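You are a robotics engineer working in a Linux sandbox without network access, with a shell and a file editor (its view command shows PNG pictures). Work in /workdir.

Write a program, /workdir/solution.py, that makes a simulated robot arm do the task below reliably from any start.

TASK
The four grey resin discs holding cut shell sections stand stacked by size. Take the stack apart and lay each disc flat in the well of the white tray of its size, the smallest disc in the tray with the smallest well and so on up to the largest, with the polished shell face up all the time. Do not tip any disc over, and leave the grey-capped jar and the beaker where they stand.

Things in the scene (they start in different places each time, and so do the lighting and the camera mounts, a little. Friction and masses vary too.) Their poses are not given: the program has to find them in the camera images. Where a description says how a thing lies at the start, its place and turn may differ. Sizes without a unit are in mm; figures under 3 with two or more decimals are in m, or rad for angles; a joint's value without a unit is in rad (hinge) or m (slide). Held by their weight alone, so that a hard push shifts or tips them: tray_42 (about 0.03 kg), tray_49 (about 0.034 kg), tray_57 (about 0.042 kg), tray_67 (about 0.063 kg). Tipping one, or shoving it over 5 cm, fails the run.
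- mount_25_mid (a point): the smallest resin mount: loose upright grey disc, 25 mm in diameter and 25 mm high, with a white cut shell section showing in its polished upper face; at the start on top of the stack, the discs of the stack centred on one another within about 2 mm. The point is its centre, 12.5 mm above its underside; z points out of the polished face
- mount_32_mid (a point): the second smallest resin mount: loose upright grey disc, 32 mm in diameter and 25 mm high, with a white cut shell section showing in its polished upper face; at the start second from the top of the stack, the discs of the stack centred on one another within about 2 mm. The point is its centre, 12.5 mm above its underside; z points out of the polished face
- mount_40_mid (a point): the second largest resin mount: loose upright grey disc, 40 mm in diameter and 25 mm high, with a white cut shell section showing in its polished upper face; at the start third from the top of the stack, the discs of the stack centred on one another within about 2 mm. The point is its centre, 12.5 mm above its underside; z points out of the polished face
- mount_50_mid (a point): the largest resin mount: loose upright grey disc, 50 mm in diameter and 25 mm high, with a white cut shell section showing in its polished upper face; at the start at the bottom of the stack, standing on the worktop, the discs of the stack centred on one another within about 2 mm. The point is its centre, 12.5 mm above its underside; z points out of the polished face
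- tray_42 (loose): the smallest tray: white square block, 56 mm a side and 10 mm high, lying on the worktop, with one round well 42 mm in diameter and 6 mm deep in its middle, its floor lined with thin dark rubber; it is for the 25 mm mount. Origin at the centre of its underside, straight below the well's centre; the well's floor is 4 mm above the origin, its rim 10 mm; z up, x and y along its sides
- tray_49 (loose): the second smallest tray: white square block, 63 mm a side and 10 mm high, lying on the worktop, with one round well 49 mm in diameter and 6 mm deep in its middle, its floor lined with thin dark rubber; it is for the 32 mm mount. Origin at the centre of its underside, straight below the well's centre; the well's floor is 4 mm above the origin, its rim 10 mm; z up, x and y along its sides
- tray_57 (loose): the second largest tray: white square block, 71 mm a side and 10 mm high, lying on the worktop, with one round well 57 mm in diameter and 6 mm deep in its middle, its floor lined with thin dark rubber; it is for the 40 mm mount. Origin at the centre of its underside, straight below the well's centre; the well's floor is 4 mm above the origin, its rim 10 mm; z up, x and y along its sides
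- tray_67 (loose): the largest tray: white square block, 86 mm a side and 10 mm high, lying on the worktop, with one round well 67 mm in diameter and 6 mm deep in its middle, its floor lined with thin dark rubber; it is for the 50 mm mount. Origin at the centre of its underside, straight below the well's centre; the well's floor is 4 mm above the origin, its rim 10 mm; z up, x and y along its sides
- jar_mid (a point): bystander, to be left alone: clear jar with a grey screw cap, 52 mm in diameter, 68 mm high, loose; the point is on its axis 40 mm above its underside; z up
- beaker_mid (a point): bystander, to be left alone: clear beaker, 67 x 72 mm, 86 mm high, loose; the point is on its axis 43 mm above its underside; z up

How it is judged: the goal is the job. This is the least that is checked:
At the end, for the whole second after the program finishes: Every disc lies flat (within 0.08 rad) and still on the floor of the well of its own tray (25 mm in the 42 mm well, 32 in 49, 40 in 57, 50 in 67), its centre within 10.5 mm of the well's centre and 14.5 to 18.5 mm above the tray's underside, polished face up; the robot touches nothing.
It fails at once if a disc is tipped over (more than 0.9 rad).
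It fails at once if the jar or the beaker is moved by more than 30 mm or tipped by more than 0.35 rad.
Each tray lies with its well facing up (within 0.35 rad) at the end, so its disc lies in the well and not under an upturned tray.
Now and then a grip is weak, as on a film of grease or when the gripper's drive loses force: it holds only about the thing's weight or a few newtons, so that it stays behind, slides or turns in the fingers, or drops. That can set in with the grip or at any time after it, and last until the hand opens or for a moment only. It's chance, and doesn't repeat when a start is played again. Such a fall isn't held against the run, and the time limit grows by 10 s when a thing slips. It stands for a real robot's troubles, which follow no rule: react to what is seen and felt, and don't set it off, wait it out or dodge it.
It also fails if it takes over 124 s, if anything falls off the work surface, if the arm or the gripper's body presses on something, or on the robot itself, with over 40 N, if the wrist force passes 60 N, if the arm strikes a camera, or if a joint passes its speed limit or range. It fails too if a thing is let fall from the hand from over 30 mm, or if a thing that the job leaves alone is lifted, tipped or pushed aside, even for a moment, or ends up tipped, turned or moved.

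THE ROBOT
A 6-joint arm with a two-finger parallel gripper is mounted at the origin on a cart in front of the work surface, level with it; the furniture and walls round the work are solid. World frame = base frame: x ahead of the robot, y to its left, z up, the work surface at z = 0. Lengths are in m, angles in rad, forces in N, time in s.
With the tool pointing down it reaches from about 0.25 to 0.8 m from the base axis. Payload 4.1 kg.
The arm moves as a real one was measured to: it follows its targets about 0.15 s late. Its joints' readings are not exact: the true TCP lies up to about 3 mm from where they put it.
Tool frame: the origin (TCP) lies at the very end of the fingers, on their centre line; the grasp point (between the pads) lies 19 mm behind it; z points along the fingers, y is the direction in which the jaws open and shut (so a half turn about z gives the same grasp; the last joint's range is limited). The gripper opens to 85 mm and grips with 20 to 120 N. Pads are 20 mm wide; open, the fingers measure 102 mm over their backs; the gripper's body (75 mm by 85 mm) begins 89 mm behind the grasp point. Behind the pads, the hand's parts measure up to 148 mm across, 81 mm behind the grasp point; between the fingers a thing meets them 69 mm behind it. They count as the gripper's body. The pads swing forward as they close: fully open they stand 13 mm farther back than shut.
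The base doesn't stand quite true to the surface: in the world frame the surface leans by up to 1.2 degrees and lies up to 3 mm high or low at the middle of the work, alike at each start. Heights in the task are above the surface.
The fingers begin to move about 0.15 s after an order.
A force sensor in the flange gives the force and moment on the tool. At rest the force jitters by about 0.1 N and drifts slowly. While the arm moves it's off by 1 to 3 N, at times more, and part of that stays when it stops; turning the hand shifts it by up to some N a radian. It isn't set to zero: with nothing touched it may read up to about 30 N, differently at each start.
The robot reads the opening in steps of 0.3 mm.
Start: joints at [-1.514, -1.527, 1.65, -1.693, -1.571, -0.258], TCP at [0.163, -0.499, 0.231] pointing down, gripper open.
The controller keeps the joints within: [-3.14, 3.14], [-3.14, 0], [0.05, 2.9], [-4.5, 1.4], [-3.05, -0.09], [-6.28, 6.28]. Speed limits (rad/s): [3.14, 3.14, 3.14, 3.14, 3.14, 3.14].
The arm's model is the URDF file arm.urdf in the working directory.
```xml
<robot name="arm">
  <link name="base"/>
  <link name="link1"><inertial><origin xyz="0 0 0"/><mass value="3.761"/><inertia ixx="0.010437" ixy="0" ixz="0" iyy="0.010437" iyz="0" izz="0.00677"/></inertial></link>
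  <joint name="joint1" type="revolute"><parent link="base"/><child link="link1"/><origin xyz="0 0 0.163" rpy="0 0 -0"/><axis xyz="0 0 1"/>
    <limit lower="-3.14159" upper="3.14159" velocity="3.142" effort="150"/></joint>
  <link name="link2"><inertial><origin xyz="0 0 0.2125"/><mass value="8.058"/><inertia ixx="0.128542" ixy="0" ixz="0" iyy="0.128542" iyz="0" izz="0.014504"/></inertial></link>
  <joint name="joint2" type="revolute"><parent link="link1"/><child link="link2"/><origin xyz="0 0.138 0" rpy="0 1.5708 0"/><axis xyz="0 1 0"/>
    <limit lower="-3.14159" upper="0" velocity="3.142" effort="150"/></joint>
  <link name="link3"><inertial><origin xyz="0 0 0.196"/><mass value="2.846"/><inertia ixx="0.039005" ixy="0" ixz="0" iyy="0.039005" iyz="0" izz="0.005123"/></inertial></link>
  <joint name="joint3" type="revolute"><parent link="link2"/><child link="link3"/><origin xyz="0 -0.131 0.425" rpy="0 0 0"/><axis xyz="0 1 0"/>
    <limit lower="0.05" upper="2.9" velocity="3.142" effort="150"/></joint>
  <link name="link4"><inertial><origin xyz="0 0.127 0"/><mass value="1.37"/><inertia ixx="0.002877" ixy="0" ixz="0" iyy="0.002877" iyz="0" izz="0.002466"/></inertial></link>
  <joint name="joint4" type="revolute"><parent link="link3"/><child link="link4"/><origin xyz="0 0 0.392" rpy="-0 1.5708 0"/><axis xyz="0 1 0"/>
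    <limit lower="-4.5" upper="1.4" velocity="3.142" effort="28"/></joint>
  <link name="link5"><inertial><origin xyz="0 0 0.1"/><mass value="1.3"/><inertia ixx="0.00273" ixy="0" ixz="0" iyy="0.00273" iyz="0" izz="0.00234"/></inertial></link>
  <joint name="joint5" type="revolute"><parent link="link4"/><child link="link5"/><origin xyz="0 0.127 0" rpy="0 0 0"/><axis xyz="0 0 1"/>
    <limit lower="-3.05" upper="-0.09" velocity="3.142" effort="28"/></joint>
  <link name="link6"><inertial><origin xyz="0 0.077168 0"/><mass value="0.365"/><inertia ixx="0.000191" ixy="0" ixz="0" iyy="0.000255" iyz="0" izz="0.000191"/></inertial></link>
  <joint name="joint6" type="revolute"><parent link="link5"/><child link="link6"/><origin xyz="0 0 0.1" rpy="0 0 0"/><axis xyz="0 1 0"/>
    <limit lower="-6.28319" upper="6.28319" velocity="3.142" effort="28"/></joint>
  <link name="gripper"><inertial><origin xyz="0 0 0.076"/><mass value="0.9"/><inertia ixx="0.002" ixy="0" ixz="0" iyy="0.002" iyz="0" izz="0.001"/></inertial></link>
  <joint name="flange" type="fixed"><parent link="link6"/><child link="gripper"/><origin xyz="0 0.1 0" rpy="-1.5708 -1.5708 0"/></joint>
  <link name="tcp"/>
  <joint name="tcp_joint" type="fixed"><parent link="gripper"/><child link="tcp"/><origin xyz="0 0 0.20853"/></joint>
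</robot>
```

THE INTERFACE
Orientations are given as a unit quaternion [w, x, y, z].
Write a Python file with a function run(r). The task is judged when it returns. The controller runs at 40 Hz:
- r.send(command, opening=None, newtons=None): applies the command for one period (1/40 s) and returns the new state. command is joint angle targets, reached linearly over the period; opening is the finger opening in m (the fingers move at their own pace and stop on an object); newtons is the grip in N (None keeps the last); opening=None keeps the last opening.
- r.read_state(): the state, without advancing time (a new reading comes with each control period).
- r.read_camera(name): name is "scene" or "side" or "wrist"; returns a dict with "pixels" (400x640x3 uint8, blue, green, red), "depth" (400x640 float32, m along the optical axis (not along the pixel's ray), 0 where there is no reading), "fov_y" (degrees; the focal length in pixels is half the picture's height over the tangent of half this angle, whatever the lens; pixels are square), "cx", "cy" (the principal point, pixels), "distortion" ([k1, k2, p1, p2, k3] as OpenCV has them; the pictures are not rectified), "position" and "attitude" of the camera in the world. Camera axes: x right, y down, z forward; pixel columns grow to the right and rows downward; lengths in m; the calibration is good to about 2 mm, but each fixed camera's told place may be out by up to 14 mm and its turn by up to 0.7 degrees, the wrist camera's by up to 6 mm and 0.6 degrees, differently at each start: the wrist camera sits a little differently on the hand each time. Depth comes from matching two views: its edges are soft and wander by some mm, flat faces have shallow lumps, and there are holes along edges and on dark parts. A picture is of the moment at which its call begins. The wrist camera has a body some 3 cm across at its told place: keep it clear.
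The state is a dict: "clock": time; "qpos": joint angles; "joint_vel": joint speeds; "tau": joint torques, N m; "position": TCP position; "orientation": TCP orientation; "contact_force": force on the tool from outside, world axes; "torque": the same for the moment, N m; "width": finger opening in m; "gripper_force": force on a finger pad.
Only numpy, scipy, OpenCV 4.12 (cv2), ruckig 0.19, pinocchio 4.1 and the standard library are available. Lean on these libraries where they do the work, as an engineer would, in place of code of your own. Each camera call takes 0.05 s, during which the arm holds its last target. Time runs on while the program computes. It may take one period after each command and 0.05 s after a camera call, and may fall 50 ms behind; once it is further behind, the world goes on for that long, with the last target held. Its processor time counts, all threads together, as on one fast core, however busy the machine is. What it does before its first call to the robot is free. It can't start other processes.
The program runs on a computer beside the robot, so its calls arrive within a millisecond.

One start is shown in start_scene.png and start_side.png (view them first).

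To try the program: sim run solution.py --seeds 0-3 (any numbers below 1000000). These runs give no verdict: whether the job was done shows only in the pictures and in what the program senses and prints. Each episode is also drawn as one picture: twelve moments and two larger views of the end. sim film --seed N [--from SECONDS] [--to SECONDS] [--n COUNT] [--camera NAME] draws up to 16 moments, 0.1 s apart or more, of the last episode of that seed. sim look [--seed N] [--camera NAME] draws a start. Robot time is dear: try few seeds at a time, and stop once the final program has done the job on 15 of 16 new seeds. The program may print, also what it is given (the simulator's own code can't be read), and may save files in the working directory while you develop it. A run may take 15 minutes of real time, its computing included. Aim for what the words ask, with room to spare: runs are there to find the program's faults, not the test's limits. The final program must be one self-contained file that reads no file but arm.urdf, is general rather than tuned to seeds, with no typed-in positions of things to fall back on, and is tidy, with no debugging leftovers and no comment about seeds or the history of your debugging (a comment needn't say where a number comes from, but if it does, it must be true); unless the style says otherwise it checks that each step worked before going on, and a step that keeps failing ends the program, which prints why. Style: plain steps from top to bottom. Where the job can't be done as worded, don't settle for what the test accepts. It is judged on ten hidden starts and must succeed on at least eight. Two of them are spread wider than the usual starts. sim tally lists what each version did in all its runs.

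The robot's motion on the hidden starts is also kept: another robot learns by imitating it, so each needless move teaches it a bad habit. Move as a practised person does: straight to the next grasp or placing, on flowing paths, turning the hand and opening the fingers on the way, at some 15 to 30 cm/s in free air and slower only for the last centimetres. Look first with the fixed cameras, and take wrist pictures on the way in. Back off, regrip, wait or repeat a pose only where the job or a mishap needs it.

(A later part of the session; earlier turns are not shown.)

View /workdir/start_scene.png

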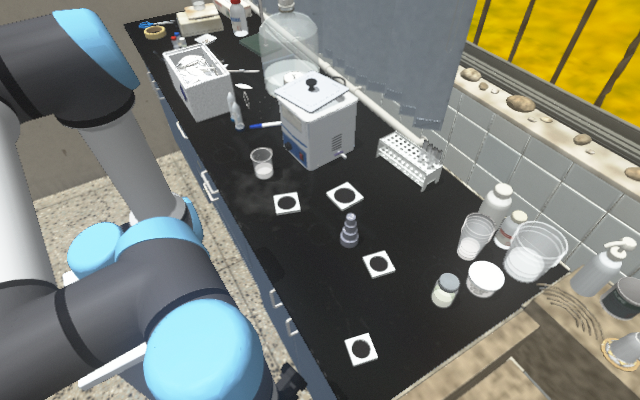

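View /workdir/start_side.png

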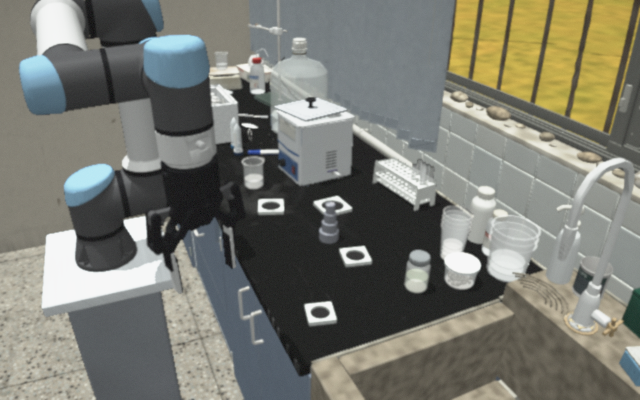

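```bash
cd /workdir; sed -i 's/threshold = dark + 0.35/threshold = dark + 0.45/' solution.py; cat solution.py rec.py > dev.py; time sim run dev.py --seeds 1
```

```text
seed 1: stopped at 0.21 s: the program stopped with an error, or used up its computing time (0.21 s, 0.11 s of it while the program computed)
  peaks (forces smoothed over 0.04 s; joint_speed as a share of its limit): {'wrist_N': 0.05, 'joint_speed': 0.0}
  printed:
    Traceback (most recent call last):
      File "/workdir/dev.py", line 599, in run
        try: _run(x)
             ~~~~^^^
      File "/workdir/dev.py", line 582, in run
        pick(arm, scene, i)
        ~~~~^^^^^^^^^^^^^^^
      File "/workdir/dev.py", line 514, in pick
        arm.follow(path[:n])
        ~~~~~~~~~~^^^^^^^^^^
      File "/workdir/dev.py", line 486, in follow
        self.step(pose)
        ~~~~~~~~~^^^^^^
      File "/workdir/dev.py", line 480, in step
        raise Failure(f"the arm cannot follow the path at {np.round(pose, 3)}")
    program.Failure: the arm cannot follow the path at [ 0.163 -0.499  0.231 -1.256]
    rec 44429
    wells [([0.505, -0.248, -0.001], np.float64(33.1)), ([0.622, -0.243, -0.0], np.float64(20.2)), ([0.686, -0.114, -0.001], np.float64(27.9)), ([0.553, -0.024, -0.003], np.float64(23.5))] [ 0.513  0.143 -0.005]
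    offset [0.0019 0.0043 0.0008] 0.2083
          yaw turn 1.22 room 0.026
1 run

real	0m20.805s
user	0m0.068s
sys	0m0.008s
```

```bash
cd /workdir; python3 -c "
import pinocchio as pin,numpy as np
m=pin.buildModelFromUrdf('arm.urdf');d=m.createData();q=np.array([-1.5141,-1.527096,1.649604,-1.6932,-1.5708,-0.258096]);f=m.getFrameId('tcp')
pin.computeFrameJacobian(m,d,q,f);print(pin.updateFramePlacement(m,d,f));pin.framesForwardKinematics(m,d,q);print(d.oMf[f])"
```

```text
  R =
-3.67321e-06            1  3.67321e-06
           0 -3.67321e-06            1
           1  3.67321e-06  1.34923e-11
  p = 7.65973e-07     0.30853 2.81355e-12

  R =
    0.309623     -0.95086 -1.34881e-05
    -0.95086    -0.309623  0.000110148
-0.000108912 -2.12791e-05           -1
  p =  0.162546 -0.499187  0.231148
```

```bash
cd /workdir; python3 - <<'E'
s=open('solution.py').read()
s=s.replace("""            jacobian = pin.computeFrameJacobian(self.model, self.data, q, self.tcp)
            here = pin.updateFramePlacement(self.model, self.data, self.tcp)
""","""            pin.computeJointJacobians(self.model, self.data, q)
            here = pin.updateFramePlacement(self.model, self.data, self.tcp)
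            jacobian = pin.getFrameJacobian(self.model, self.data, self.tcp, pin.LOCAL)
""")
open('solution.py','w').write(s)
import solution as S,pickle,glob,numpy as np
d=pickle.load(open(sorted(glob.glob('data/g*'))[0],'rb'))
class R:
    def read_camera(s,n):return d[n]
    def read_state(s):return d['state']
    def send(s,*a):return d['state']
a=S.Arm(R());q=a.q;a.step(a.pose+.003);print(a.q-q)
E
cat solution.py rec.py > dev.py; time sim run dev.py --seeds 1
```

```text
[ 6.26227971e-03 -5.54715467e-03 -1.89996183e-03  7.33636925e-03
  7.22778488e-06  3.26595155e-03]
seed 1: ran (31.25 s, 0.25 s of it while the program computed)
  peaks (forces smoothed over 0.04 s; joint_speed as a share of its limit): {'wrist_N': 11.75, 'joint_speed': 0.51}
  printed:
    rec 44429
    wells [([0.505, -0.248, -0.001], np.float64(33.0)), ([0.622, -0.243, -0.0], np.float64(20.2)), ([0.686, -0.114, -0.001], np.float64(27.9)), ([0.553, -0.024, -0.003], np.float64(23.3))] [ 0.512  0.143 -0.005]
    offset [0.0019 0.0043 0.0008] 0.275
          yaw turn 1.22 room 0.026
          disc r 10.9/12.5 [-0.005 -0.027]
       pick 0 [-5.2 -3.1  0.8]
          disc r 11.1/12.5 [-0.006 -0.011]
       pick 0 [0.1 0.6 0. ]
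       width 0.022425 31.840344979427755
          yaw turn -0.61 room 0.026
          disc r 11.4/12.5 [-0.008 -0.005]
       held [-0.7 -0.3 -0.1] well [-3.5  1.6  1.9]
       touch at [ 0.  -0.   0.1] 7.33109166166683
          disc r 11.5/12.5 [-0.001 -0.015]
       laid [ 0.2  0.5 29.2] well [ 0.2 -0.3  0.3]
          yaw turn 0.35 room 0.012
          disc r 14.7/16.0 [-0.012 -0.026]
       pick 1 [-1.  -0.4  0. ]
       width 0.029324999999999997 31.2490583457776
          disc r 15.1/16.0 [ 0.001 -0.017]
       held [-0.2 -0.3 -0.1] well [-3.3  0.1  1. ]
       touch at [ 0.1 -0.   0.1] 9.305723907156647
          disc r 15.2/16.0 [-0.005 -0.013]
       laid [ 0.2  0.3 29.2] well [-0.   0.1  0.3]
          yaw turn -2.09 room 0.015
          disc r 18.9/20.0 [ 0.003 -0.017]
       pick 2 [-0.2 -1.1  0.3]
       width 0.037605 30.602305345237255
          yaw turn 0.00 room 0.087
          disc r 19.2/20.0 [-0.002 -0.014]
       held [-0.2  0.  -0.4] well [-3.3 -0.1  1.1]
       touch at [ 0. -0.  0.] 3.363319242973098
          disc r 19.2/20.0 [ 0.004 -0.016]
       laid [ 0.1  0.1 29.1] well [0.2 0.6 0.1]
          yaw turn 0.17 room 0.011
          disc r 24.1/25.0 [ 0.004 -0.017]
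       pick 3 [-0.1  1.3 -0.3]
       width 0.04761 30.91760312207043
          yaw turn 0.00 room 0.031
          disc r 24.2/25.0 [ 0.004 -0.015]
       held [ 0.  -0.1 -0.3] well [-2.5  1.7  2.5]
       touch at [-0.   0.   0.2] 6.232081873695376
          disc r 24.3/25.0 [ 0.005 -0.015]
       laid [ 0.2  0.1 29.2] well [-0.1 -0.1  0.3]
seed 1 drawn, picture: /workdir/pics/film_8_1.png
1 run

real	1m7.603s
user	0m0.045s
sys	0m0.000s
```

View /workdir/pics/film_8_1.png

```bash
cd /workdir; cat > plot.py <<'E'
import pickle,sys,cv2,numpy as np,pinocchio as pin
log,shots=pickle.load(open(f'data/r{sys.argv[1]}.pkl','rb'))
t0,t1=(float(sys.argv[2]),float(sys.argv[3])) if len(sys.argv)>2 else (0,1e3)
m=pin.buildModelFromUrdf('arm.urdf');d=m.createData();f=m.getFrameId('tcp')
def fk(q): pin.framesForwardKinematics(m,d,q);return d.oMf[f].translation.copy()
log=[l for l in log if t0<=l[2]['clock']<=t1]
t=np.array([l[2]['clock'] for l in log]);C=np.array([fk(l[0]) for l in log]);P=np.array([l[2]['position'] for l in log])
F=np.array([l[2]['contact_force'] for l in log]);F-=F[0]
sp=lambda X:np.r_[0,np.linalg.norm(np.diff(X,axis=0),axis=1)/np.diff(t)]
rows=[('speed',[sp(C),sp(P)]),('z',[C[:,2],P[:,2]]),('F',list(F.T)),('width',[[l[2]['width'] for l in log]]),('grip',[[l[2]['gripper_force'] for l in log]]),('q6',[[l[2]['qpos'][5] for l in log]])]
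ims=[]
for n,ys in rows:
    im=np.full((190,1500,3),255,np.uint8);lo,hi=np.min(ys),np.max(ys)+1e-9
    X=lambda x:((x-t[0])/(t[-1]-t[0])*1490+5)
    for k in range(int(t[0])+1,int(t[-1])+1): cv2.line(im,(int(X(k)),0),(int(X(k)),190),(225,225,225));cv2.putText(im,str(k),(int(X(k)),186),0,.35,(0,0,0))
    for s in shots: cv2.line(im,(int(X(s[1]['clock'])),0),(int(X(s[1]['clock'])),190),(0,220,255))
    for y,c in zip(ys,[(255,0,0),(0,150,0),(0,0,255)]): cv2.polylines(im,[np.c_[X(t),180-(np.array(y)-lo)/(hi-lo)*170].astype(np.int32)],0,c)
    cv2.putText(im,f'{n} {lo:.3f}..{hi:.3f}',(5,14),0,.5,(0,0,0));ims.append(im)
cv2.imwrite('m.png',np.vstack(ims))
w=[cv2.putText(cv2.resize(s[2]['pixels'],(480,300)),'%.2f'%s[1]['clock'],(5,20),0,.6,(0,255,255)) for s in shots if s[0]=='wrist' and t0<=s[1]['clock']<=t1]
w+=[w[0]*0]*(-len(w)%4)
cv2.imwrite('m2.png',np.vstack([np.hstack(w[i:i+4]) for i in range(0,len(w),4)]))
E
python3 plot.py 44429; cp m2.png m3.png; python3 plot.py 44429 0 14
```

View /workdir/m.png

View /workdir/m3.png

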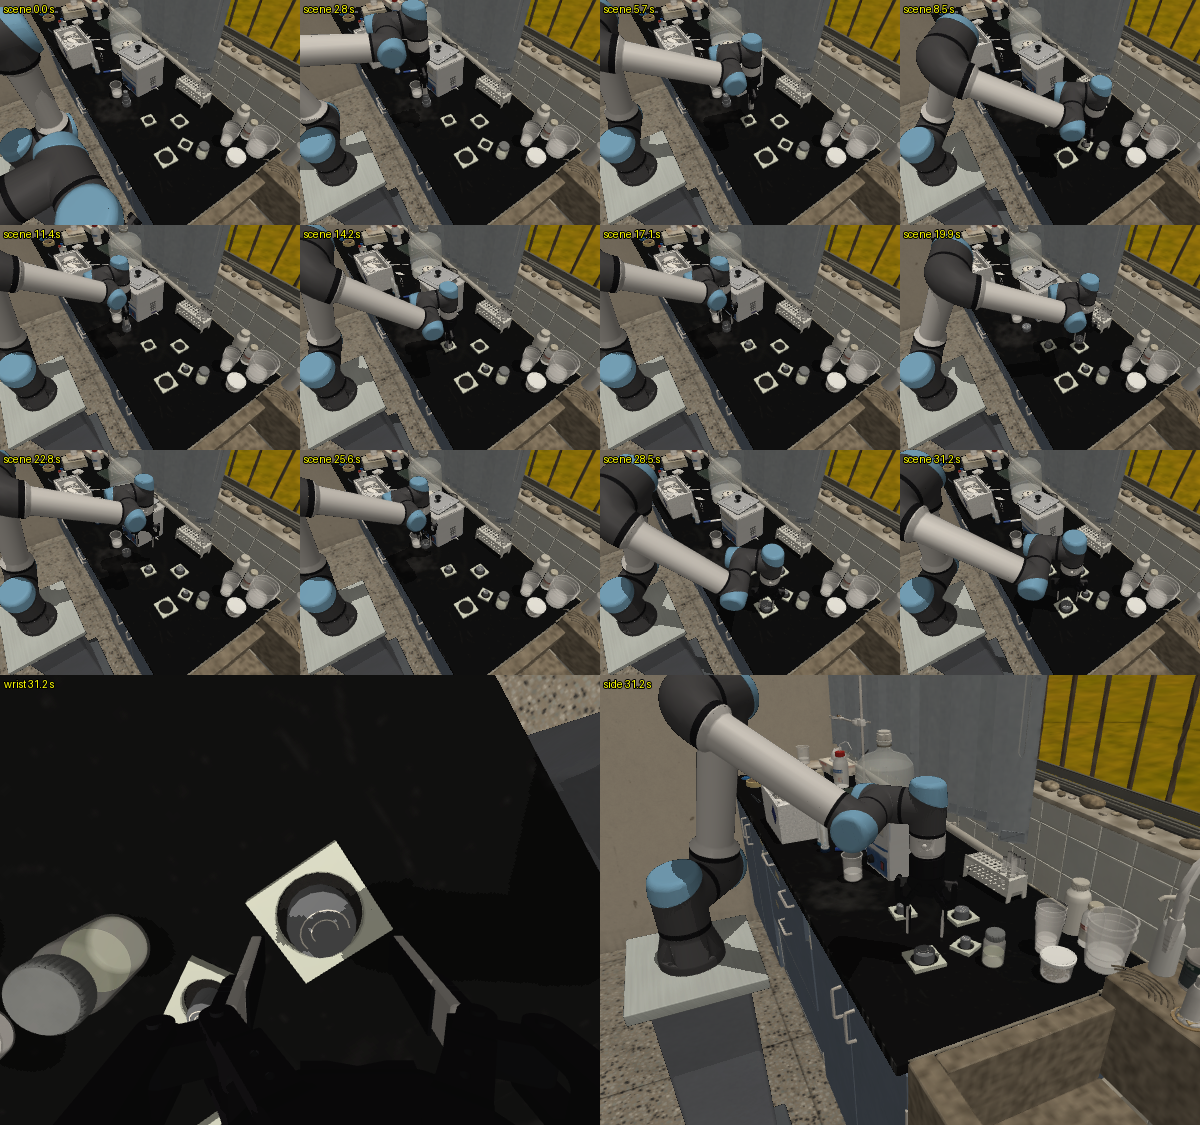

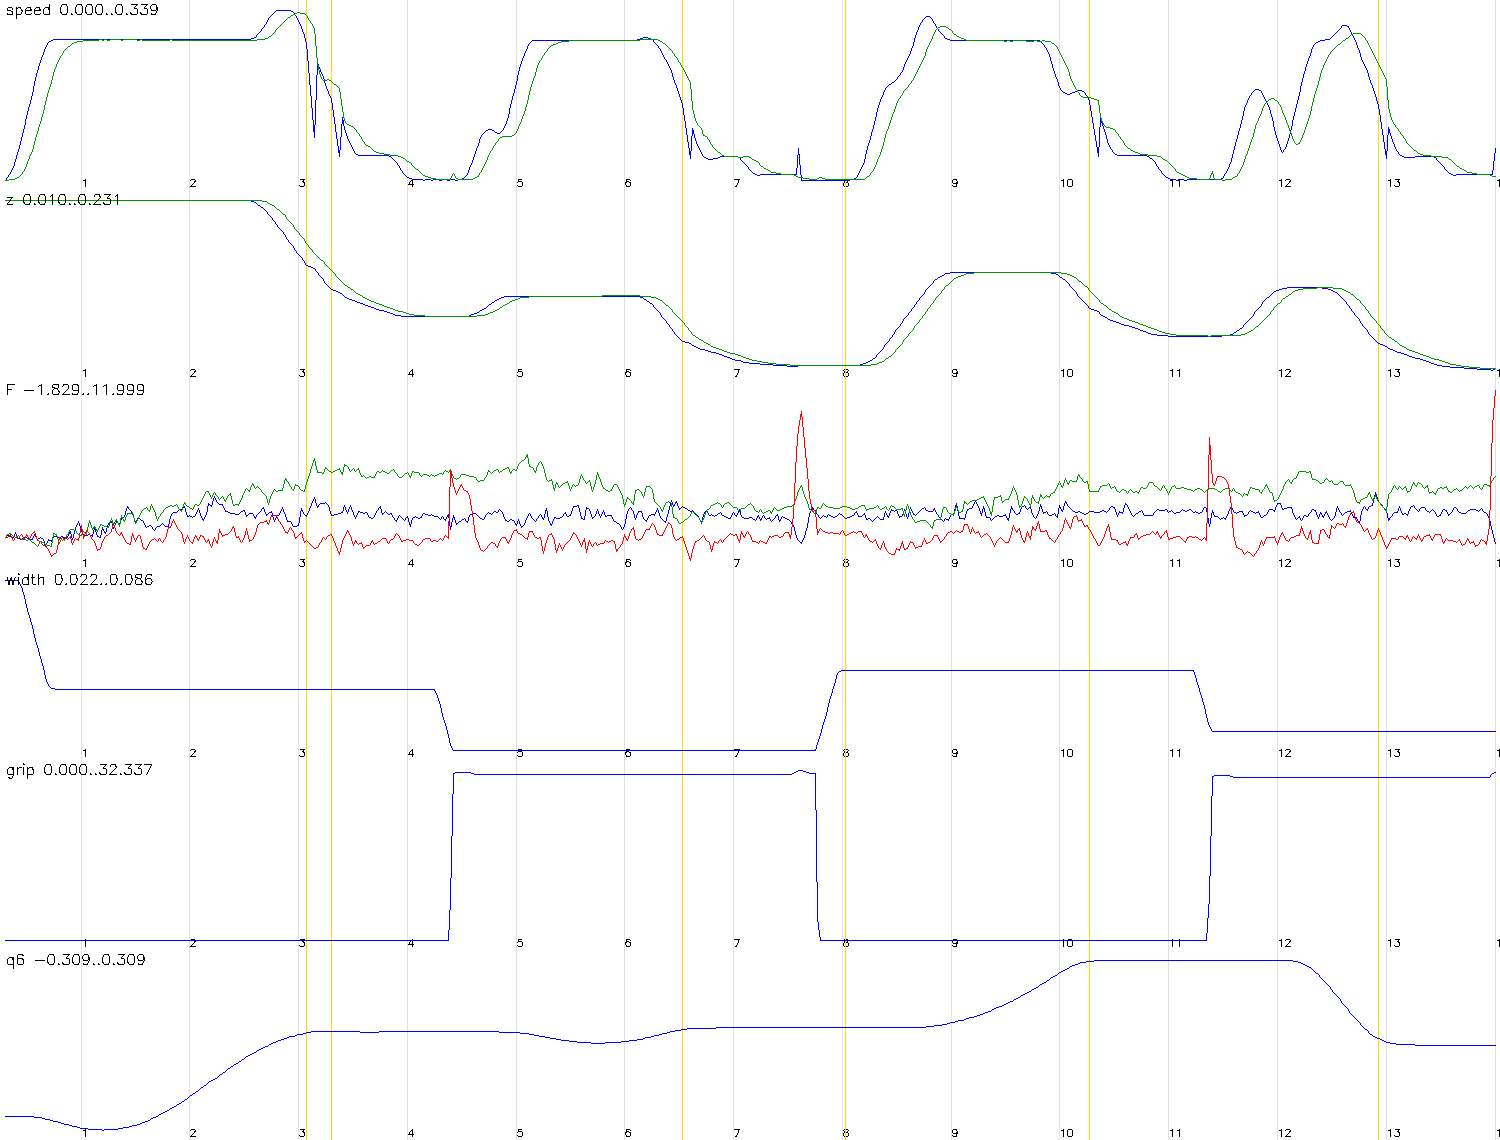

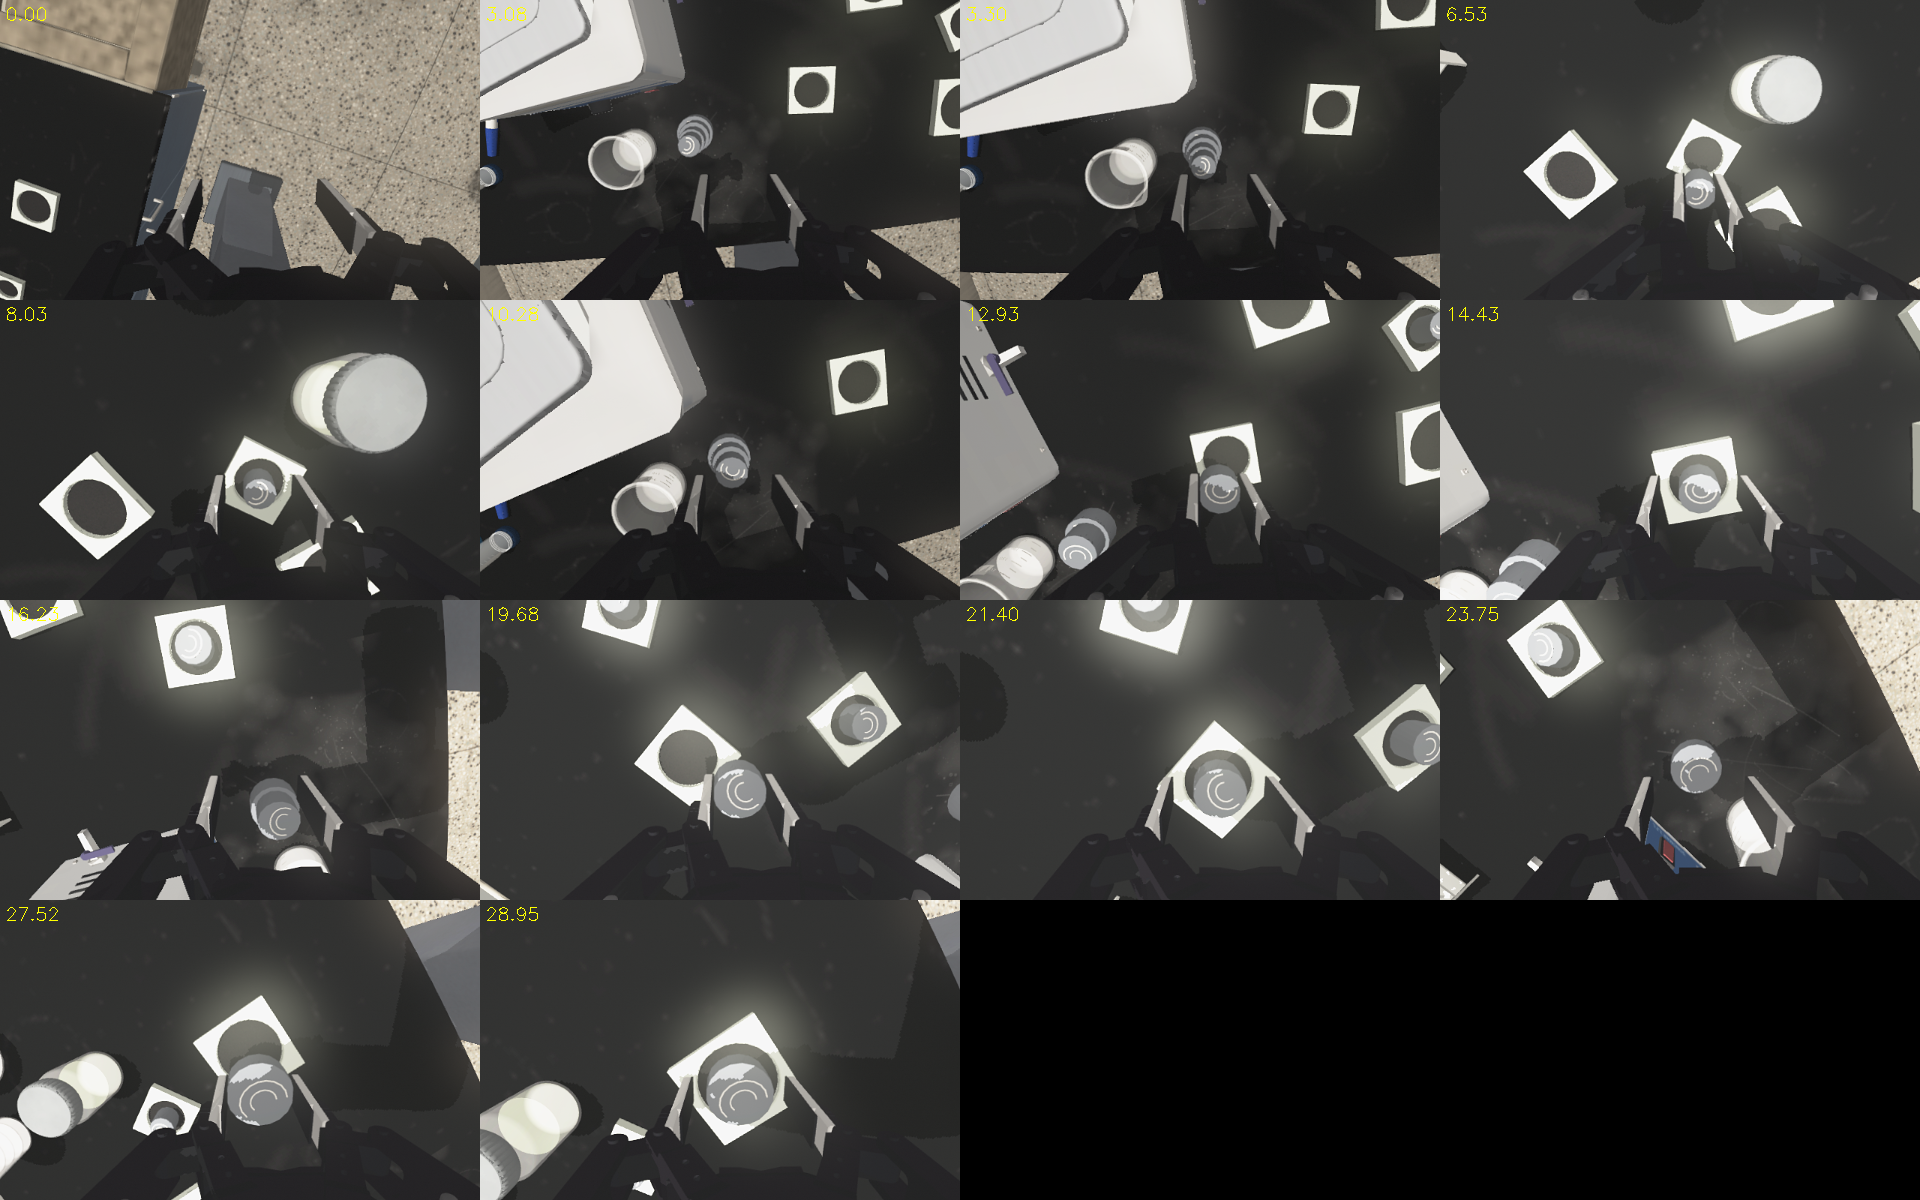

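```bash
cd /workdir; python3 - <<'E'
s=open('solution.py').read()
def between(a,b,new):
    global s
    i=s.index(a);j=s.index(b,i) if b else len(s)
    s=s[:i]+new+s[j:]
between("GRIP_FORCE =","class Failure",'''GRIP_FORCE = 25.0
GRIP_DEPTH = 0.0155             # fingertips below the top face of a disc
FINGER_GAP = 0.010              # between each open pad and the disc

SPEED, ACCEL = 0.26, 0.9        # in free air
LIFT_SPEED = 0.17
TURN_SPEED = 1.4
HOVER, HOVER_SPEED = 0.018, 0.05            # the slow end of a descent
TOUCH_GAP, TOUCH_SPEED = 0.0015, 0.009      # feeling for the well's floor
TOUCH_FORCE = 3.0
BLOCKED_FORCE = 8.0
SIDE_MARGIN = 0.010
TOP_MARGIN = 0.020
ATTEMPTS = 4
TIME_LIMIT = 112.0

UP = np.array([0.0, 0.0, 1.0])


''')
between("    dark, white = np.percentile","    edges = np.array(edges)",'''    contrast = np.ptp(np.percentile(low, (10, 95)))
    steps = np.zeros_like(grey)
    steps[:, 4:-4] = grey[:, 8:] - grey[:, :-8]
    edges = []
    for spoke, values, step, covered in zip(spokes, grey, steps, hidden):
        rising = np.flatnonzero(step > max(0.3 * contrast, 20))
        for i in rising:
            if not covered[max(i - 5, 0):i + 9].any():
                i += step[i:i + 8].argmax()
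                slope = np.maximum(np.diff(values[i - 4:i + 5]), 0) ** 2
                edges.append(rim + spoke * np.average(radii[i - 4:i + 4] + 0.00025, weights=slope + 1e-9))
                break
    if len(edges) < 20:
        return None
''')
s=s.replace("support < (15 if radius else 28)","support < (20 if radius else 28)")
between("def height_cells","def find_stack",'''def raised_points(view, plane):
    """Rows of x, y and height over the worktop for everything taller than a tray."""
    points = view.smooth_points()
    points = points[in_reach(points)].astype(float)
    points[:, 2] -= level(plane, points)
    return points[(points[:, 2] > TRAY_HEIGHT + 0.006) & (points[:, 2] < 0.5)]


def highest_per_cell(points, size=0.008):
    points = points[np.argsort(-points[:, 2])]
    cells = np.floor(points[:, :2] / size).astype(int) @ (1000, 1)
    return points[np.unique(cells, return_index=True)[1]]


''')
between("def find_stack","@dataclass",'''def find_stack(points, cells):
    """x and y of the stack's axis: where the raised points best fit a stepped tower, or None."""
    total = len(DISC_RADII) * DISC_HEIGHT

    def misfit(centre, near):
        outline = np.interp(near[:, 2], DISC_HEIGHT * np.arange(0.5, 4), DISC_RADII[::-1])
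        off = distance(near, centre) - outline
        return 1000 * np.where(near[:, 2] > total - 0.008, np.maximum(off, 0), off)

    towers = []
    for peak in cells[abs(cells[:, 2] - total) < 0.012]:
        if cells[distance(cells, peak) < 0.025, 2].max() <= peak[2]:
            near = points[distance(points, peak) < 0.035]
            if len(near) > 40 and np.percentile(near[:, 2], 20) < 0.65 * total:
                fit = least_squares(misfit, peak[:2], args=(near,), loss="soft_l1", x_scale=0.001)
                towers.append((np.mean(abs(fit.fun)), *fit.x))
    print("towers", np.round(sorted(towers)[:3], 3).tolist())
    return np.array(min(towers)[1:]) if towers and min(towers)[0] < 3.0 else None


def find_face(points):
    """The roughly level plane on which most of the points lie, or None."""
    points = points[::max(1, len(points) // 600)].astype(float)
    triples = points[np.random.default_rng(0).integers(len(points), size=(80, 3))]
    planes = (np.linalg.pinv(np.dstack([triples[..., :2], np.ones((80, 3))])) @ triples[..., 2:])[..., 0]
    planes = planes[np.hypot(planes[:, 0], planes[:, 1]) < 0.7]
    if not len(planes):
        return None
    votes = np.sum(abs(points[:, 2, None] - level(planes.T, points[:, None])) < 0.001, axis=0)
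    return fit_plane(points, planes[votes.argmax()], (0.001, 0.001))


def find_disc(view, guess, radius, reach, rise):
    """Centre and tilt of a disc's top face, within reach sideways and rise in height of the guess, or None."""
    points = view.points[view.window(guess, radius + reach)]
    near = (distance(points, guess) < radius + reach) & (abs(points[..., 2] - guess[2]) < rise)
    plane = find_face(points[near]) if near.sum() > 100 else None
    if plane is None:
        return None
    above = points[..., 2] - level(plane, points)
    face = cv2.morphologyEx((near & (abs(above) < 0.0015)).astype(np.uint8), cv2.MORPH_OPEN, np.ones((3, 3)))
    outlines = cv2.findContours(face, cv2.RETR_EXTERNAL, cv2.CHAIN_APPROX_NONE)[0]
    if not outlines:
        return None
    columns, rows = max(outlines, key=cv2.contourArea)[:, 0].T
    hidden = cv2.dilate((above > 0.004).astype(np.uint8), np.ones((9, 9)))
    edge = points[rows, columns][hidden[rows, columns] == 0].astype(float)
    if len(edge) < 30:
        return None

    def misfit(circle):
        return 1000 * (np.linalg.norm(edge - (*circle[:2], level(plane, circle)), axis=1) - circle[2])

    fit = least_squares(misfit, [*edge[:, :2].mean(0), radius], loss="cauchy", x_scale=0.001, max_nfev=25)
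    round_part = edge[abs(fit.fun) < 1.2, :2] - fit.x[:2]
    sectors = len(np.unique(np.degrees(np.arctan2(*round_part.T)) // 20))
    print("      disc r %.1f/%.1f" % (fit.x[2] * 1000, radius * 1000), np.round(plane[:2], 3), sectors, round(len(round_part) / len(edge), 2))
    if not -0.003 < fit.x[2] - radius < 0.001 or sectors < 10 or len(round_part) < 0.6 * len(edge):
        return None
    return np.array([*fit.x[:2], level(plane, fit.x)]), np.arctan(np.hypot(*plane[:2]))


''')
between("        cells = height_cells(view, plane)\n        foot","        if first is None",'''        points = raised_points(view, plane)
        cells = highest_per_cell(points)
        axis = find_stack(points, cells)
        if axis is None:
            continue
        foot = np.r_[axis, level(plane, axis)]
''')
s=s.replace('''    def obstacles(self, held=None):
        """Upright cylinders as rows of x, y, top and radius."""''','''    def seat(self, i):
        """Where a disc's top face is once it lies in the middle of its well."""
        return self.trays[i] + (WELL_FLOOR + DISC_HEIGHT) * UP

    def is_seated(self, i, tilt):
        """Whether a disc, seen with this tilt against the vertical, lies flat on the floor of its well."""
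        off = self.discs[i] - self.seat(i)
        return np.hypot(*off[:2]) < WELL_RADII[i] - DISC_RADII[i] + 0.001 and abs(off[2]) < 0.002 and tilt < 0.06

    def obstacles(self, held=None):
        """Upright cylinders as rows of x, y, top and radius."""''')
between("def choose_yaw","def stroke",'''def choose_yaw(stops, yaw, obstacles):
    """The yaw nearest to the given one that leaves the hand room at each stop: a place and an opening."""
    turns = np.radians(np.arange(-180, 180, 5))
    room = np.full(len(turns), np.inf)
    for place, opening in stops:
        apart = distance(obstacles, place)
        near = obstacles[(apart < 0.14) & (apart > 0.02) & (obstacles[:, 2] > place[2])]
        poses = np.c_[np.tile(place, (len(turns), 1)), yaw + turns]
        for gap, clear in gaps(poses, near, hand_boxes(opening)):
            room = np.minimum(room, np.maximum(gap, place[2] - clear).min(1, initial=np.inf))
    cost = abs(turns) + 80 * np.maximum(0.020 - room, 0) + 400 * np.maximum(0.008 - room, 0)
    best = np.argmin(np.where(abs(yaw + turns + np.pi / 2) < 4, cost, np.inf))
    print("      yaw turn %.2f room %.3f" % (turns[best], room[best]))
    if room[best] < 0:
        raise Failure(f"there is no room for the hand at {np.round(stops[0][0], 3)}")
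    return yaw + turns[best]


''')
s=s.replace("def hand_boxes(opening, load):\n    \"\"\"Rows of centre x, half x, half y and underside height, in the tool frame.","def hand_boxes(opening, load=0.0):\n    \"\"\"The hand, with a disc of radius load, as rows of centre x, half x, half y and underside height.")
s=s.replace("0.7 * SPEED, ACCEL, end_speed","LIFT_SPEED, ACCEL, end_speed")
between("def plan(","def tips_behind",'''def arch(cross, floor, goal, end_speed):
    """A crossing with a rise laid over its start and a descent over its end, to stay above the floor."""
    need = floor - cross[:, 2]
    drop = cross[-1, 2] - goal[2]
    lift = max(need.max(), -drop, 0)
    rise = stroke(lift, LIFT_SPEED, ACCEL)
    fall = descent(lift + drop, end_speed)
    steps = np.arange(len(cross))
    cross_at = max(0, np.max(np.searchsorted(rise, need - 1e-6) - steps))
    allowed = np.searchsorted(fall, lift - need + 1e-6)
    fall_at = cross_at + np.max((steps - allowed + 1)[np.isfinite(need)], initial=0)
    fall_at = max(fall_at, len(rise) - 4, cross_at + len(cross) - len(fall))
    steps = np.arange(1, fall_at + len(fall))
    path = cross.take(steps - cross_at, axis=0, mode="clip")
    path[:, 2] += rise.take(steps, mode="clip") - fall.take(steps - fall_at, mode="clip")
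    return path


def plan(start, goal, obstacles, boxes, end_speed=0.0, upright=0.020):
    """Poses of one flowing move over the obstacles, which leaves upwards by upright and arrives from above."""
    span = max(np.linalg.norm((goal - start)[:3]), abs(goal[3] - start[3]) * SPEED / TURN_SPEED, 1e-4)
    share = stroke(span, SPEED, ACCEL) / span
    cross = start + share[:, None] * (goal - start)

    obstacles = obstacles[distance(obstacles, (start + goal) / 2) < distance(goal, start) / 2 + 0.13]
    floor = np.where((1 - share) * span < 0.04, goal[2] + HOVER + 0.016, -np.inf)
    floor = np.maximum(floor, np.where(share * span < 0.04, start[2] + upright, -np.inf))
    for gap, clear in gaps(cross, obstacles, boxes):
        floor = np.maximum(floor, np.where(gap < SIDE_MARGIN, clear + TOP_MARGIN, -np.inf).max(1, initial=-np.inf))
    floor[np.minimum(share, 1 - share) * span < 0.001] = -np.inf

    paths = []
    for slope in np.linspace(0, 1, 6):
        cross[:, 2] = start[2] + slope * share * (goal[2] - start[2])
        paths.append(arch(cross, floor, goal, end_speed))
    return min(paths, key=lambda path: np.linalg.norm(np.diff(path[:, :3], axis=0), axis=1).sum() + 0.001 * len(path))


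def steer(path, goal):
    """The path bent smoothly, early on, to end at a corrected goal."""
    share = np.minimum(np.arange(1, len(path) + 1) / min(12, len(path)), 1)
    return path + (share ** 2 * (3 - 2 * share))[:, None] * np.r_[goal - path[-1, :3], 0]


def when_within(path, reach):
    """The step at which the lagging arm has come within reach sideways of the path's end, and near it in height."""
    near = (distance(path, path[-1]) < reach) & (path[:, 2] < path[-1, 2] + 0.05 + 2 * reach)
    return min(near.argmax() + LAG_STEPS, max(len(path) - 12, 0))


''')
between("class Arm:",None,'''class Arm:
    def __init__(self, r):
        self.r = r
        self.model = pin.buildModelFromUrdf("arm.urdf")
        self.data = self.model.createData()
        self.tcp = self.model.getFrameId("tcp")
        self.state = r.read_state()
        self.q = np.array(self.state["qpos"])
        axes = rotation(self.state["orientation"])
        self.pose = np.r_[self.state["position"], np.arctan2(axes[1, 0], axes[0, 0])]
        self.stride = np.zeros(4)       # the last period's change of pose
        self.opening = None             # ordered with every period
        self.held_width = None          # the fingers' width while they hold a disc
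        self.lifts = []                 # upward force on the tool in each period
        self.camera_offset = find_camera_offset(View("wrist", r.read_camera("wrist")), self.state)

    def step(self, pose):
        """Command one pose for one period, and notice a lost disc."""
        target = pin.SE3(pin.rpy.rpyToMatrix(np.pi, 0, pose[3]), np.array(pose[:3]))
        q = self.q
        for _ in range(3):
            pin.computeJointJacobians(self.model, self.data, q)
            here = pin.updateFramePlacement(self.model, self.data, self.tcp)
            jacobian = pin.getFrameJacobian(self.model, self.data, self.tcp, pin.LOCAL)
            q = q + np.linalg.solve(jacobian, pin.log(here.actInv(target)).vector)
        if abs(q - self.q).max() > 2.8 * DT:
            raise Failure(f"the arm cannot follow the path at {np.round(pose, 3)}")
        self.q, self.stride, self.pose = q, pose - self.pose, np.array(pose)
        self.state = self.r.send(q, self.opening, GRIP_FORCE)
        self.lifts.append(self.state["contact_force"][2])
        if self.held_width is not None and self.state["width"] < self.held_width - 0.002:
            raise Mishap("it slipped out of the fingers")

    def follow(self, path):
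        for pose in path:
            self.step(pose)

    def push(self):
        """How much the upward force on the tool has just risen."""
        return self.lifts[-1] - np.median(self.lifts[-14:])

    def feel_along(self, path, force):
        """Follow a path downwards; at a touch, stop there and return True."""
        for pose in path:
            self.step(pose)
            if self.push() > force:
                self.step(np.r_[pose[:2], min(self.state["position"][2], pose[2] + 0.010), pose[3]])
                return True
        return False

    def back_off(self, rise):
        """Come to rest from any motion, turning upwards at once."""
        start, stride = self.pose, self.stride * (1, 1, 0, 1)
        rise += max(self.state["position"][2] - start[2], 0)
        for share in np.linspace(0, 1, 13)[1:]:
            ease = 1 - (1 - share) ** 3
            self.step(start + ease * (4 * stride + (0, 0, rise, 0)))
        self.follow([self.pose] * LAG_STEPS)

    def set_fingers(self, opening):
        """Stand still until the fingers have stopped, at the opening or on a disc, and return their width."""
        self.opening, self.held_width = opening, None
        widths = []
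        for _ in range(60):
            self.step(self.pose)
            widths.append(self.state["width"])
            if len(widths) > LAG_STEPS + 3 and np.ptp(widths[-3:]) < 0.0004:
                break
        return widths[-1]

    def look(self):
        self.state = self.r.read_state()
        offset = rotation(self.state["orientation"]) @ self.camera_offset
        return View("wrist", self.r.read_camera("wrist"), offset)


# ---------------------------------------------------------------- the job

def open_width(i):
    return 2 * (DISC_RADII[min(i, len(DISC_RADII) - 1)] + FINGER_GAP)


def grasp_place(scene, i):
    """TCP position for gripping a disc, with the fingertips clear of any tray beside it."""
    tips = scene.discs[i] - GRIP_DEPTH * UP
    for tray, side in zip(scene.trays, TRAY_SIDES):
        if distance(tray, tips) < 0.71 * side + open_width(i) / 2 + 0.015:
            tips[2] = max(tips[2], min(tray[2] + TRAY_HEIGHT + 0.004, tips[2] + 0.005))
    return tips - tips_behind(2 * DISC_RADII[i]) * UP


def sight_disc(view, scene, i):
    """Correct the scene from a wrist picture of the disc to be gripped; False if it does not show."""
    guess, reach = scene.discs[i], 0.012
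    if not scene.anchored:
        plane = find_worktop(view, guess)
        if plane is None:
            return False
        guess, reach = guess + (level(plane, guess) - level(scene.plane, guess)) * UP, 0.035
    disc = find_disc(view, guess, DISC_RADII[i], reach, 0.012)
    print("   pick", i, None if disc is None else np.round(1000 * (disc[0] - scene.discs[i]), 1))
    if disc is None:
        return False
    if not scene.anchored:
        scene.anchor(disc[0] - scene.discs[i])
    scene.discs[i] = disc[0]
    return True


def sight_tray(view, scene, i):
    """Correct a tray's place from a wrist picture; False if its well does not show."""
    plane = find_worktop(view, scene.trays[i])
    well = None if plane is None else fit_well(view, plane, scene.trays[i], WELL_RADII[i])
    print("   well", well and np.round(1000 * (well[0] - scene.trays[i]), 1))
    if well is None:
        return False
    scene.trays[i] = well[0]
    return True


def grasp(arm, scene, i):
    """Move over a disc, looking on the way in, and close the fingers on it."""
    arm.opening = open_width(i)
    obstacles = scene.obstacles()
    stacked = [k for k in range(i, len(DISC_RADII)) if distance(scene.discs[k], scene.discs[i]) < 0.015]
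    yaw = choose_yaw([(grasp_place(scene, k), open_width(k)) for k in stacked], arm.pose[3], obstacles)
    path = plan(arm.pose, np.r_[grasp_place(scene, i), yaw], obstacles, hand_boxes(arm.opening),
                upright=0.0 if arm.pose[2] > scene.discs[i][2] + 0.02 else 0.02)

    for reach in (0.03, 0.008) if scene.anchored else (0.09, 0.02):
        n = when_within(path, reach)
        arm.follow(path[:n])
        was_anchored = scene.anchored
        seen = sight_disc(arm.look(), scene, i)
        path = steer(path[n:], grasp_place(scene, i))
        if seen and was_anchored:
            break
    if not scene.anchored or not (seen or reach > 0.01):
        raise Mishap("it is not where it was expected")

    if arm.feel_along(path, BLOCKED_FORCE):
        raise Mishap("the fingers came down on something")
    width = arm.set_fingers(0.0)
    print("   width", width, arm.state["gripper_force"])
    if abs(width - 2 * DISC_RADII[i]) > 0.005:
        raise Mishap(f"the fingers closed to {1000 * width:.0f} mm")
    arm.held_width = width


def lay(arm, scene, i):
    """Carry the held disc to its tray, looking on the way in, set it on the well's floor and let go."""
    radius = DISC_RADII[i]
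    grip = scene.discs[i] - arm.pose[:3]        # from the TCP to the disc's top face
    obstacles = scene.obstacles(held=i)
    spot = scene.seat(i) - grip + TOUCH_GAP * UP
    yaw = choose_yaw([(spot, open_width(i + 1))], arm.pose[3], obstacles)
    path = plan(arm.pose, np.r_[spot, yaw], obstacles, hand_boxes(2 * radius, radius), TOUCH_SPEED)

    for reach in (0.03, 0.006):
        n = when_within(path, reach)
        arm.follow(path[:n])
        view = arm.look()
        tcp = arm.state["position"]
        held = find_disc(view, tcp + grip - 0.006 * UP, radius, 0.008, 0.018)
        print("   held", held and np.round(1000 * (held[0] - tcp - grip), 1))
        low_edge = 0.0
        if held is not None:
            grip, low_edge = held[0] - tcp, radius * np.sin(held[1])
        seen = sight_tray(view, scene, i)
        path = steer(path[n:], scene.seat(i) - grip + (TOUCH_GAP + low_edge) * UP)
        if seen and held is not None:
            break
    if not seen:
        raise Failure(f"the well for the {2000 * radius:.0f} mm disc does not show in the wrist camera")

    creep = path[-1] - np.outer(np.arange(1, 40) * TOUCH_SPEED * DT, (0, 0, 1, 0))
    touched = arm.feel_along(path, BLOCKED_FORCE) or arm.feel_along(creep[:22], TOUCH_FORCE)
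    print("   touch", touched, 1000 * (arm.state["position"] + grip - scene.seat(i)).round(4), arm.push())
    arm.set_fingers(open_width(i + 1))

    view = arm.look()
    disc = find_disc(view, scene.seat(i), radius, 0.014, 0.014)
    if disc is None:
        raise Mishap("it does not show in its well")
    scene.discs[i] = disc[0]
    print("   laid", np.round(1000 * (disc[0] - scene.seat(i)), 1))
    if not scene.is_seated(i, disc[1]):
        raise Mishap("it does not lie flat in its well")


def search(view, scene, i, lost_at):
    """Centre and tilt of a disc's top face among the raised things that the scene does not explain, or None."""
    plane = find_worktop(view, lost_at)
    if plane is None:
        return None
    points = raised_points(view, plane)
    points = points[(points[:, 2] < DISC_HEIGHT * max(len(DISC_RADII) - i, 2) + 0.008) & (distance(points, lost_at) < 0.3)]
    cells = highest_per_cell(points, 0.004)
    cells[:, 2] += level(plane, cells)
    known = scene.obstacles(held=i)
    explained = (distance(cells[:, None], known.T) < known[:, 3] + 0.008) & (cells[:, 2, None] < known[:, 2] + 0.008)
    cells = cells[~explained.any(1)]
    for _ in range(4):
        if len(cells) < 8:
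            break
        crowd = np.linalg.norm(cells[:, None] - cells, axis=2) < DISC_RADII[i]
        guess = np.median(cells[crowd[crowd.sum(1).argmax()]], axis=0)
        disc = find_disc(view, guess, DISC_RADII[i], 0.012, 0.014)
        if disc is not None:
            return disc
        cells = cells[distance(cells, guess) > DISC_RADII[i] + 0.008]
    return None


def recover(arm, scene, i):
    """Back off and find the disc again, from higher up if need be. True if it lies in its well after all."""
    lost_at = np.array(arm.state["position"])
    arm.opening, arm.held_width = open_width(i), None
    arm.back_off(0.035)
    arm.set_fingers(arm.opening)
    for height in (None, 0.15, 0.22):
        if height:
            vantage = np.r_[lost_at[:2], level(scene.plane, lost_at) + height, arm.pose[3]]
            arm.follow(plan(arm.pose, vantage, scene.obstacles(), hand_boxes(arm.opening), upright=0.0))
            arm.follow([arm.pose] * LAG_STEPS)
        view = arm.look()
        disc = search(view, scene, i, lost_at)
        print("   search", height, disc)
        if disc is not None:
            if not scene.anchored:
                scene.anchor(disc[0] - scene.discs[i])
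            scene.discs[i] = disc[0]
            sight_tray(view, scene, i)
            return scene.is_seated(i, disc[1])
    raise Failure(f"the {2000 * DISC_RADII[i]:.0f} mm disc is nowhere to be seen standing upright")


def move_disc(arm, scene, i):
    name = f"{2000 * DISC_RADII[i]:.0f} mm disc"
    for _ in range(ATTEMPTS):
        if arm.state["clock"] > TIME_LIMIT:
            raise Failure("time is running out")
        try:
            grasp(arm, scene, i)
            lay(arm, scene, i)
            break
        except Mishap as mishap:
            print(f"{name}: {mishap} at {arm.state['clock']:.1f} s")
            if recover(arm, scene, i):
                break
    else:
        raise Failure(f"the {name} is not in its well after {ATTEMPTS} attempts")
    print(f"{name}: lies in its well, {1000 * distance(scene.discs[i], scene.trays[i]):.1f} mm off centre")


def run(r):
    cv2.setNumThreads(1)
    try:
        arm = Arm(r)
        scene = survey(r)
        for i in range(len(DISC_RADII)):
            move_disc(arm, scene, i)
        arm.follow(arm.pose + np.outer(stroke(0.06, LIFT_SPEED, ACCEL), (0, 0, 1, 0)))
        arm.follow([arm.pose] * LAG_STEPS)
    except Failure as failure:
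        print(f"Stopped: {failure}.")
''')
open('solution.py','w').write(s)
E
cat > off.py <<'E'
import pickle,glob,time,sys,numpy as np,solution as S
class R:
    def __init__(s,d):s.d=d
    def read_camera(s,n):return s.d[n]
    def read_state(s):return s.d['state']
for f in sorted(glob.glob('data/g*')):
    d=pickle.load(open(f,'rb'));t=time.process_time();S.cv2.setNumThreads(1)
    a=S.Arm(R(d))
    sc=S.survey(R(d));t2=time.process_time()
    v=S.View('side',d['side']);p=S.find_worktop(v);P=S.raised_points(v,p);print(' side',[(c.round(3).tolist(),round(float(q)*1000,1)) for c,q in S.find_wells(v,p)],S.find_stack(P,S.highest_per_cell(P)))
E
cat > rep.py <<'E'
import pickle,sys,numpy as np,solution as S
log,shots=pickle.load(open(f'data/r{sys.argv[1]}.pkl','rb'))
st=shots[0][1];off=S.find_camera_offset(S.View('wrist',shots[0][2]),st)
class R:
    def read_camera(s,n):return [c for m,_,c in shots if m==n][0]
sc=S.survey(R())
for n,st,c in shots[2:]:
    v=S.View(n,c,S.rotation(st['orientation'])@off);print(round(st['clock'],2),st['position'].round(3))
    for i in range(4):
        if S.distance(sc.trays[i],st['position'])<.08: S.sight_tray(v,sc,i); S.find_disc(v,st['position']+.012*S.UP,S.DISC_RADII[i],.008,.018)
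        if S.distance(sc.discs[i],st['position'])<.09 and abs(st['width']-S.open_width(i))<.003 : S.sight_disc(v,sc,i)
E
OMP_NUM_THREADS=1 python3 off.py; python3 rep.py 44429
```

```text
towers [[1.012, 0.582, -0.278], [2.695, 0.473, 0.498]]
wells [([0.482, -0.388, 0.003], np.float64(20.8)), ([0.474, -0.072, 0.001], np.float64(28.1)), ([0.45, 0.078, 0.0], np.float64(24.3)), ([0.634, 0.085, 0.001], np.float64(32.1))] [ 0.582 -0.278  0.003]
towers [[1.75, 0.597, -0.276], [2.949, 0.616, -0.403], [4.548, 0.487, 0.503]]
 side [([0.498, -0.386, 0.009], 20.4), ([0.488, -0.07, 0.007], 27.3)] [ 0.59657043 -0.2758997 ]
towers [[1.502, 0.513, 0.143], [3.2, 0.641, -0.328], [3.664, 0.893, -0.358]]
wells [([0.505, -0.248, -0.001], np.float64(33.2)), ([0.622, -0.243, -0.0], np.float64(20.8)), ([0.686, -0.114, -0.001], np.float64(28.2)), ([0.553, -0.024, -0.003], np.float64(24.0))] [ 0.513  0.143 -0.005]
towers [[2.359, 0.638, -0.338], [2.706, 0.512, 0.134], [4.33, 0.49, 0.481]]
 side [([0.503, -0.256, -0.004], 32.2), ([0.619, -0.252, -0.004], 20.2)] [ 0.63825146 -0.33844827]
towers [[1.467, 0.575, -0.051], [3.061, 0.469, 0.487], [3.17, 0.651, -0.367]]
wells [([0.439, -0.212, 0.009], np.float64(20.6)), ([0.565, -0.308, 0.01], np.float64(33.3)), ([0.428, -0.042, 0.006], np.float64(28.1)), ([0.57, 0.058, 0.004], np.float64(24.1))] [ 0.575 -0.051  0.006]
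towers [[2.146, 0.582, -0.051], [2.92, 0.658, -0.373], [8.403, 0.854, -0.056]]
 side [([0.571, -0.311, 0.0], 32.9), ([0.444, -0.215, 0.0], 20.3), ([0.433, -0.045, -0.001], 28.0), ([0.574, 0.053, -0.002], 23.6)] [ 0.58243065 -0.05099914]
towers [[0.934, 0.373, -0.25], [3.21, 0.478, 0.492], [3.219, 0.606, -0.399]]
wells [([0.571, -0.184, -0.004], np.float64(20.9)), ([0.675, -0.145, -0.004], np.float64(24.5)), ([0.589, -0.001, -0.007], np.float64(28.2)), ([0.483, 0.171, -0.011], np.float64(33.2))] [ 0.373 -0.25  -0.004]
towers [[1.642, 0.378, -0.252], [2.458, 0.61, -0.406]]
 side [] [ 0.37756574 -0.25188207]
towers [[0.98, 0.537, -0.135], [3.204, 0.641, -0.409], [3.372, 0.472, 0.487]]
wells [([0.429, -0.201, 0.004], np.float64(24.1)), ([0.678, -0.206, 0.004], np.float64(28.1)), ([0.553, 0.017, -0.0], np.float64(20.9)), ([0.437, 0.129, -0.003], np.float64(32.9))] [ 0.537 -0.135  0.003]
towers [[1.894, 0.528, -0.135], [2.52, 0.631, -0.413], [3.675, 0.475, 0.482]]
 side [([0.42, -0.2, 0.015], 23.9), ([0.669, -0.206, 0.017], 27.6)] [ 0.52836682 -0.13485845]
towers [[1.314, 0.672, -0.137], [3.149, 0.604, -0.331], [3.304, 0.888, -0.352]]
wells [([0.425, -0.3, 0.012], np.float64(24.3)), ([0.436, -0.06, 0.009], np.float64(33.2)), ([0.433, 0.097, 0.006], np.float64(28.1)), ([0.637, -0.005, 0.01], np.float64(20.7))] [ 0.672 -0.137  0.012]
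towers [[2.17, 0.677, -0.137], [2.778, 0.608, -0.331]]
 side [([0.428, -0.298, 0.012], 23.4), ([0.441, -0.06, 0.01], 31.9)] [ 0.67696303 -0.13711352]
towers [[1.423, 0.512, 0.143], [3.109, 0.642, -0.327], [4.26, 0.89, -0.362]]
wells [([0.505, -0.248, -0.001], np.float64(33.2)), ([0.622, -0.243, -0.0], np.float64(20.9)), ([0.686, -0.114, -0.001], np.float64(28.2)), ([0.553, -0.024, -0.003], np.float64(23.9))] [ 0.512  0.143 -0.005]
3.08 [0.487 0.094 0.175]
      disc r 10.5/12.5 [-0.012 -0.042] 18 0.93
   pick 0 [-5.2 -3.1  0.9]
3.3 [0.505 0.13  0.139]
      disc r 10.9/12.5 [-0.    -0.018] 18 0.97
   pick 0 [ 0.2  0.6 -0.1]
6.53 [ 0.613 -0.233  0.073]
   well [-3.5  1.4  1.8]
      disc r 11.2/12.5 [0.018 0.003] 12 0.93
8.03 [ 0.614 -0.244  0.016]
   well [ 0.1 -0.3  0.3]
      disc r 11.0/12.5 [-0.02  -0.014] 18 0.88
10.28 [0.509 0.136 0.113]
      disc r 14.2/16.0 [-0.005 -0.033] 18 0.92
   pick 1 [-1.   0.1 -0.1]
12.93 [ 0.545 -0.014  0.07 ]
   well [-3.3 -0.3  0.9]
      disc r 14.7/16.0 [ 0.014 -0.013] 13 0.95
14.43 [ 0.544 -0.027  0.011]
   well [0.2 0.2 0.3]
      disc r 14.9/16.0 [ 0.001 -0.013] 18 1.0
16.23 [0.517 0.093 0.064]
      disc r 18.6/20.0 [ 0.007 -0.009] 18 0.97
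   pick 2 [-1.2 -1.1  0.3]
19.68 [ 0.654 -0.078  0.049]
   well [-3.2 -0.3  1. ]
      disc r 18.8/20.0 [-0.005 -0.015] 14 1.0
21.4 [ 0.678 -0.118  0.013]
   well [-0.1  0.4  0.1]
      disc r 18.8/20.0 [ 0.004 -0.013] 18 0.97
23.75 [0.506 0.139 0.064]
      disc r 23.8/25.0 [ 0.008 -0.016] 18 0.97
   pick 3 [-1.4  0.2 -0. ]
27.52 [ 0.501 -0.238  0.068]
   well [-2.5  1.5  2.4]
      disc r 23.8/25.0 [-0.003 -0.017] 16 0.93
28.95 [ 0.497 -0.249  0.013]
   well [-0.2 -0.1  0.3]
      disc r 23.8/25.0 [ 0.009 -0.014] 18 0.96
```

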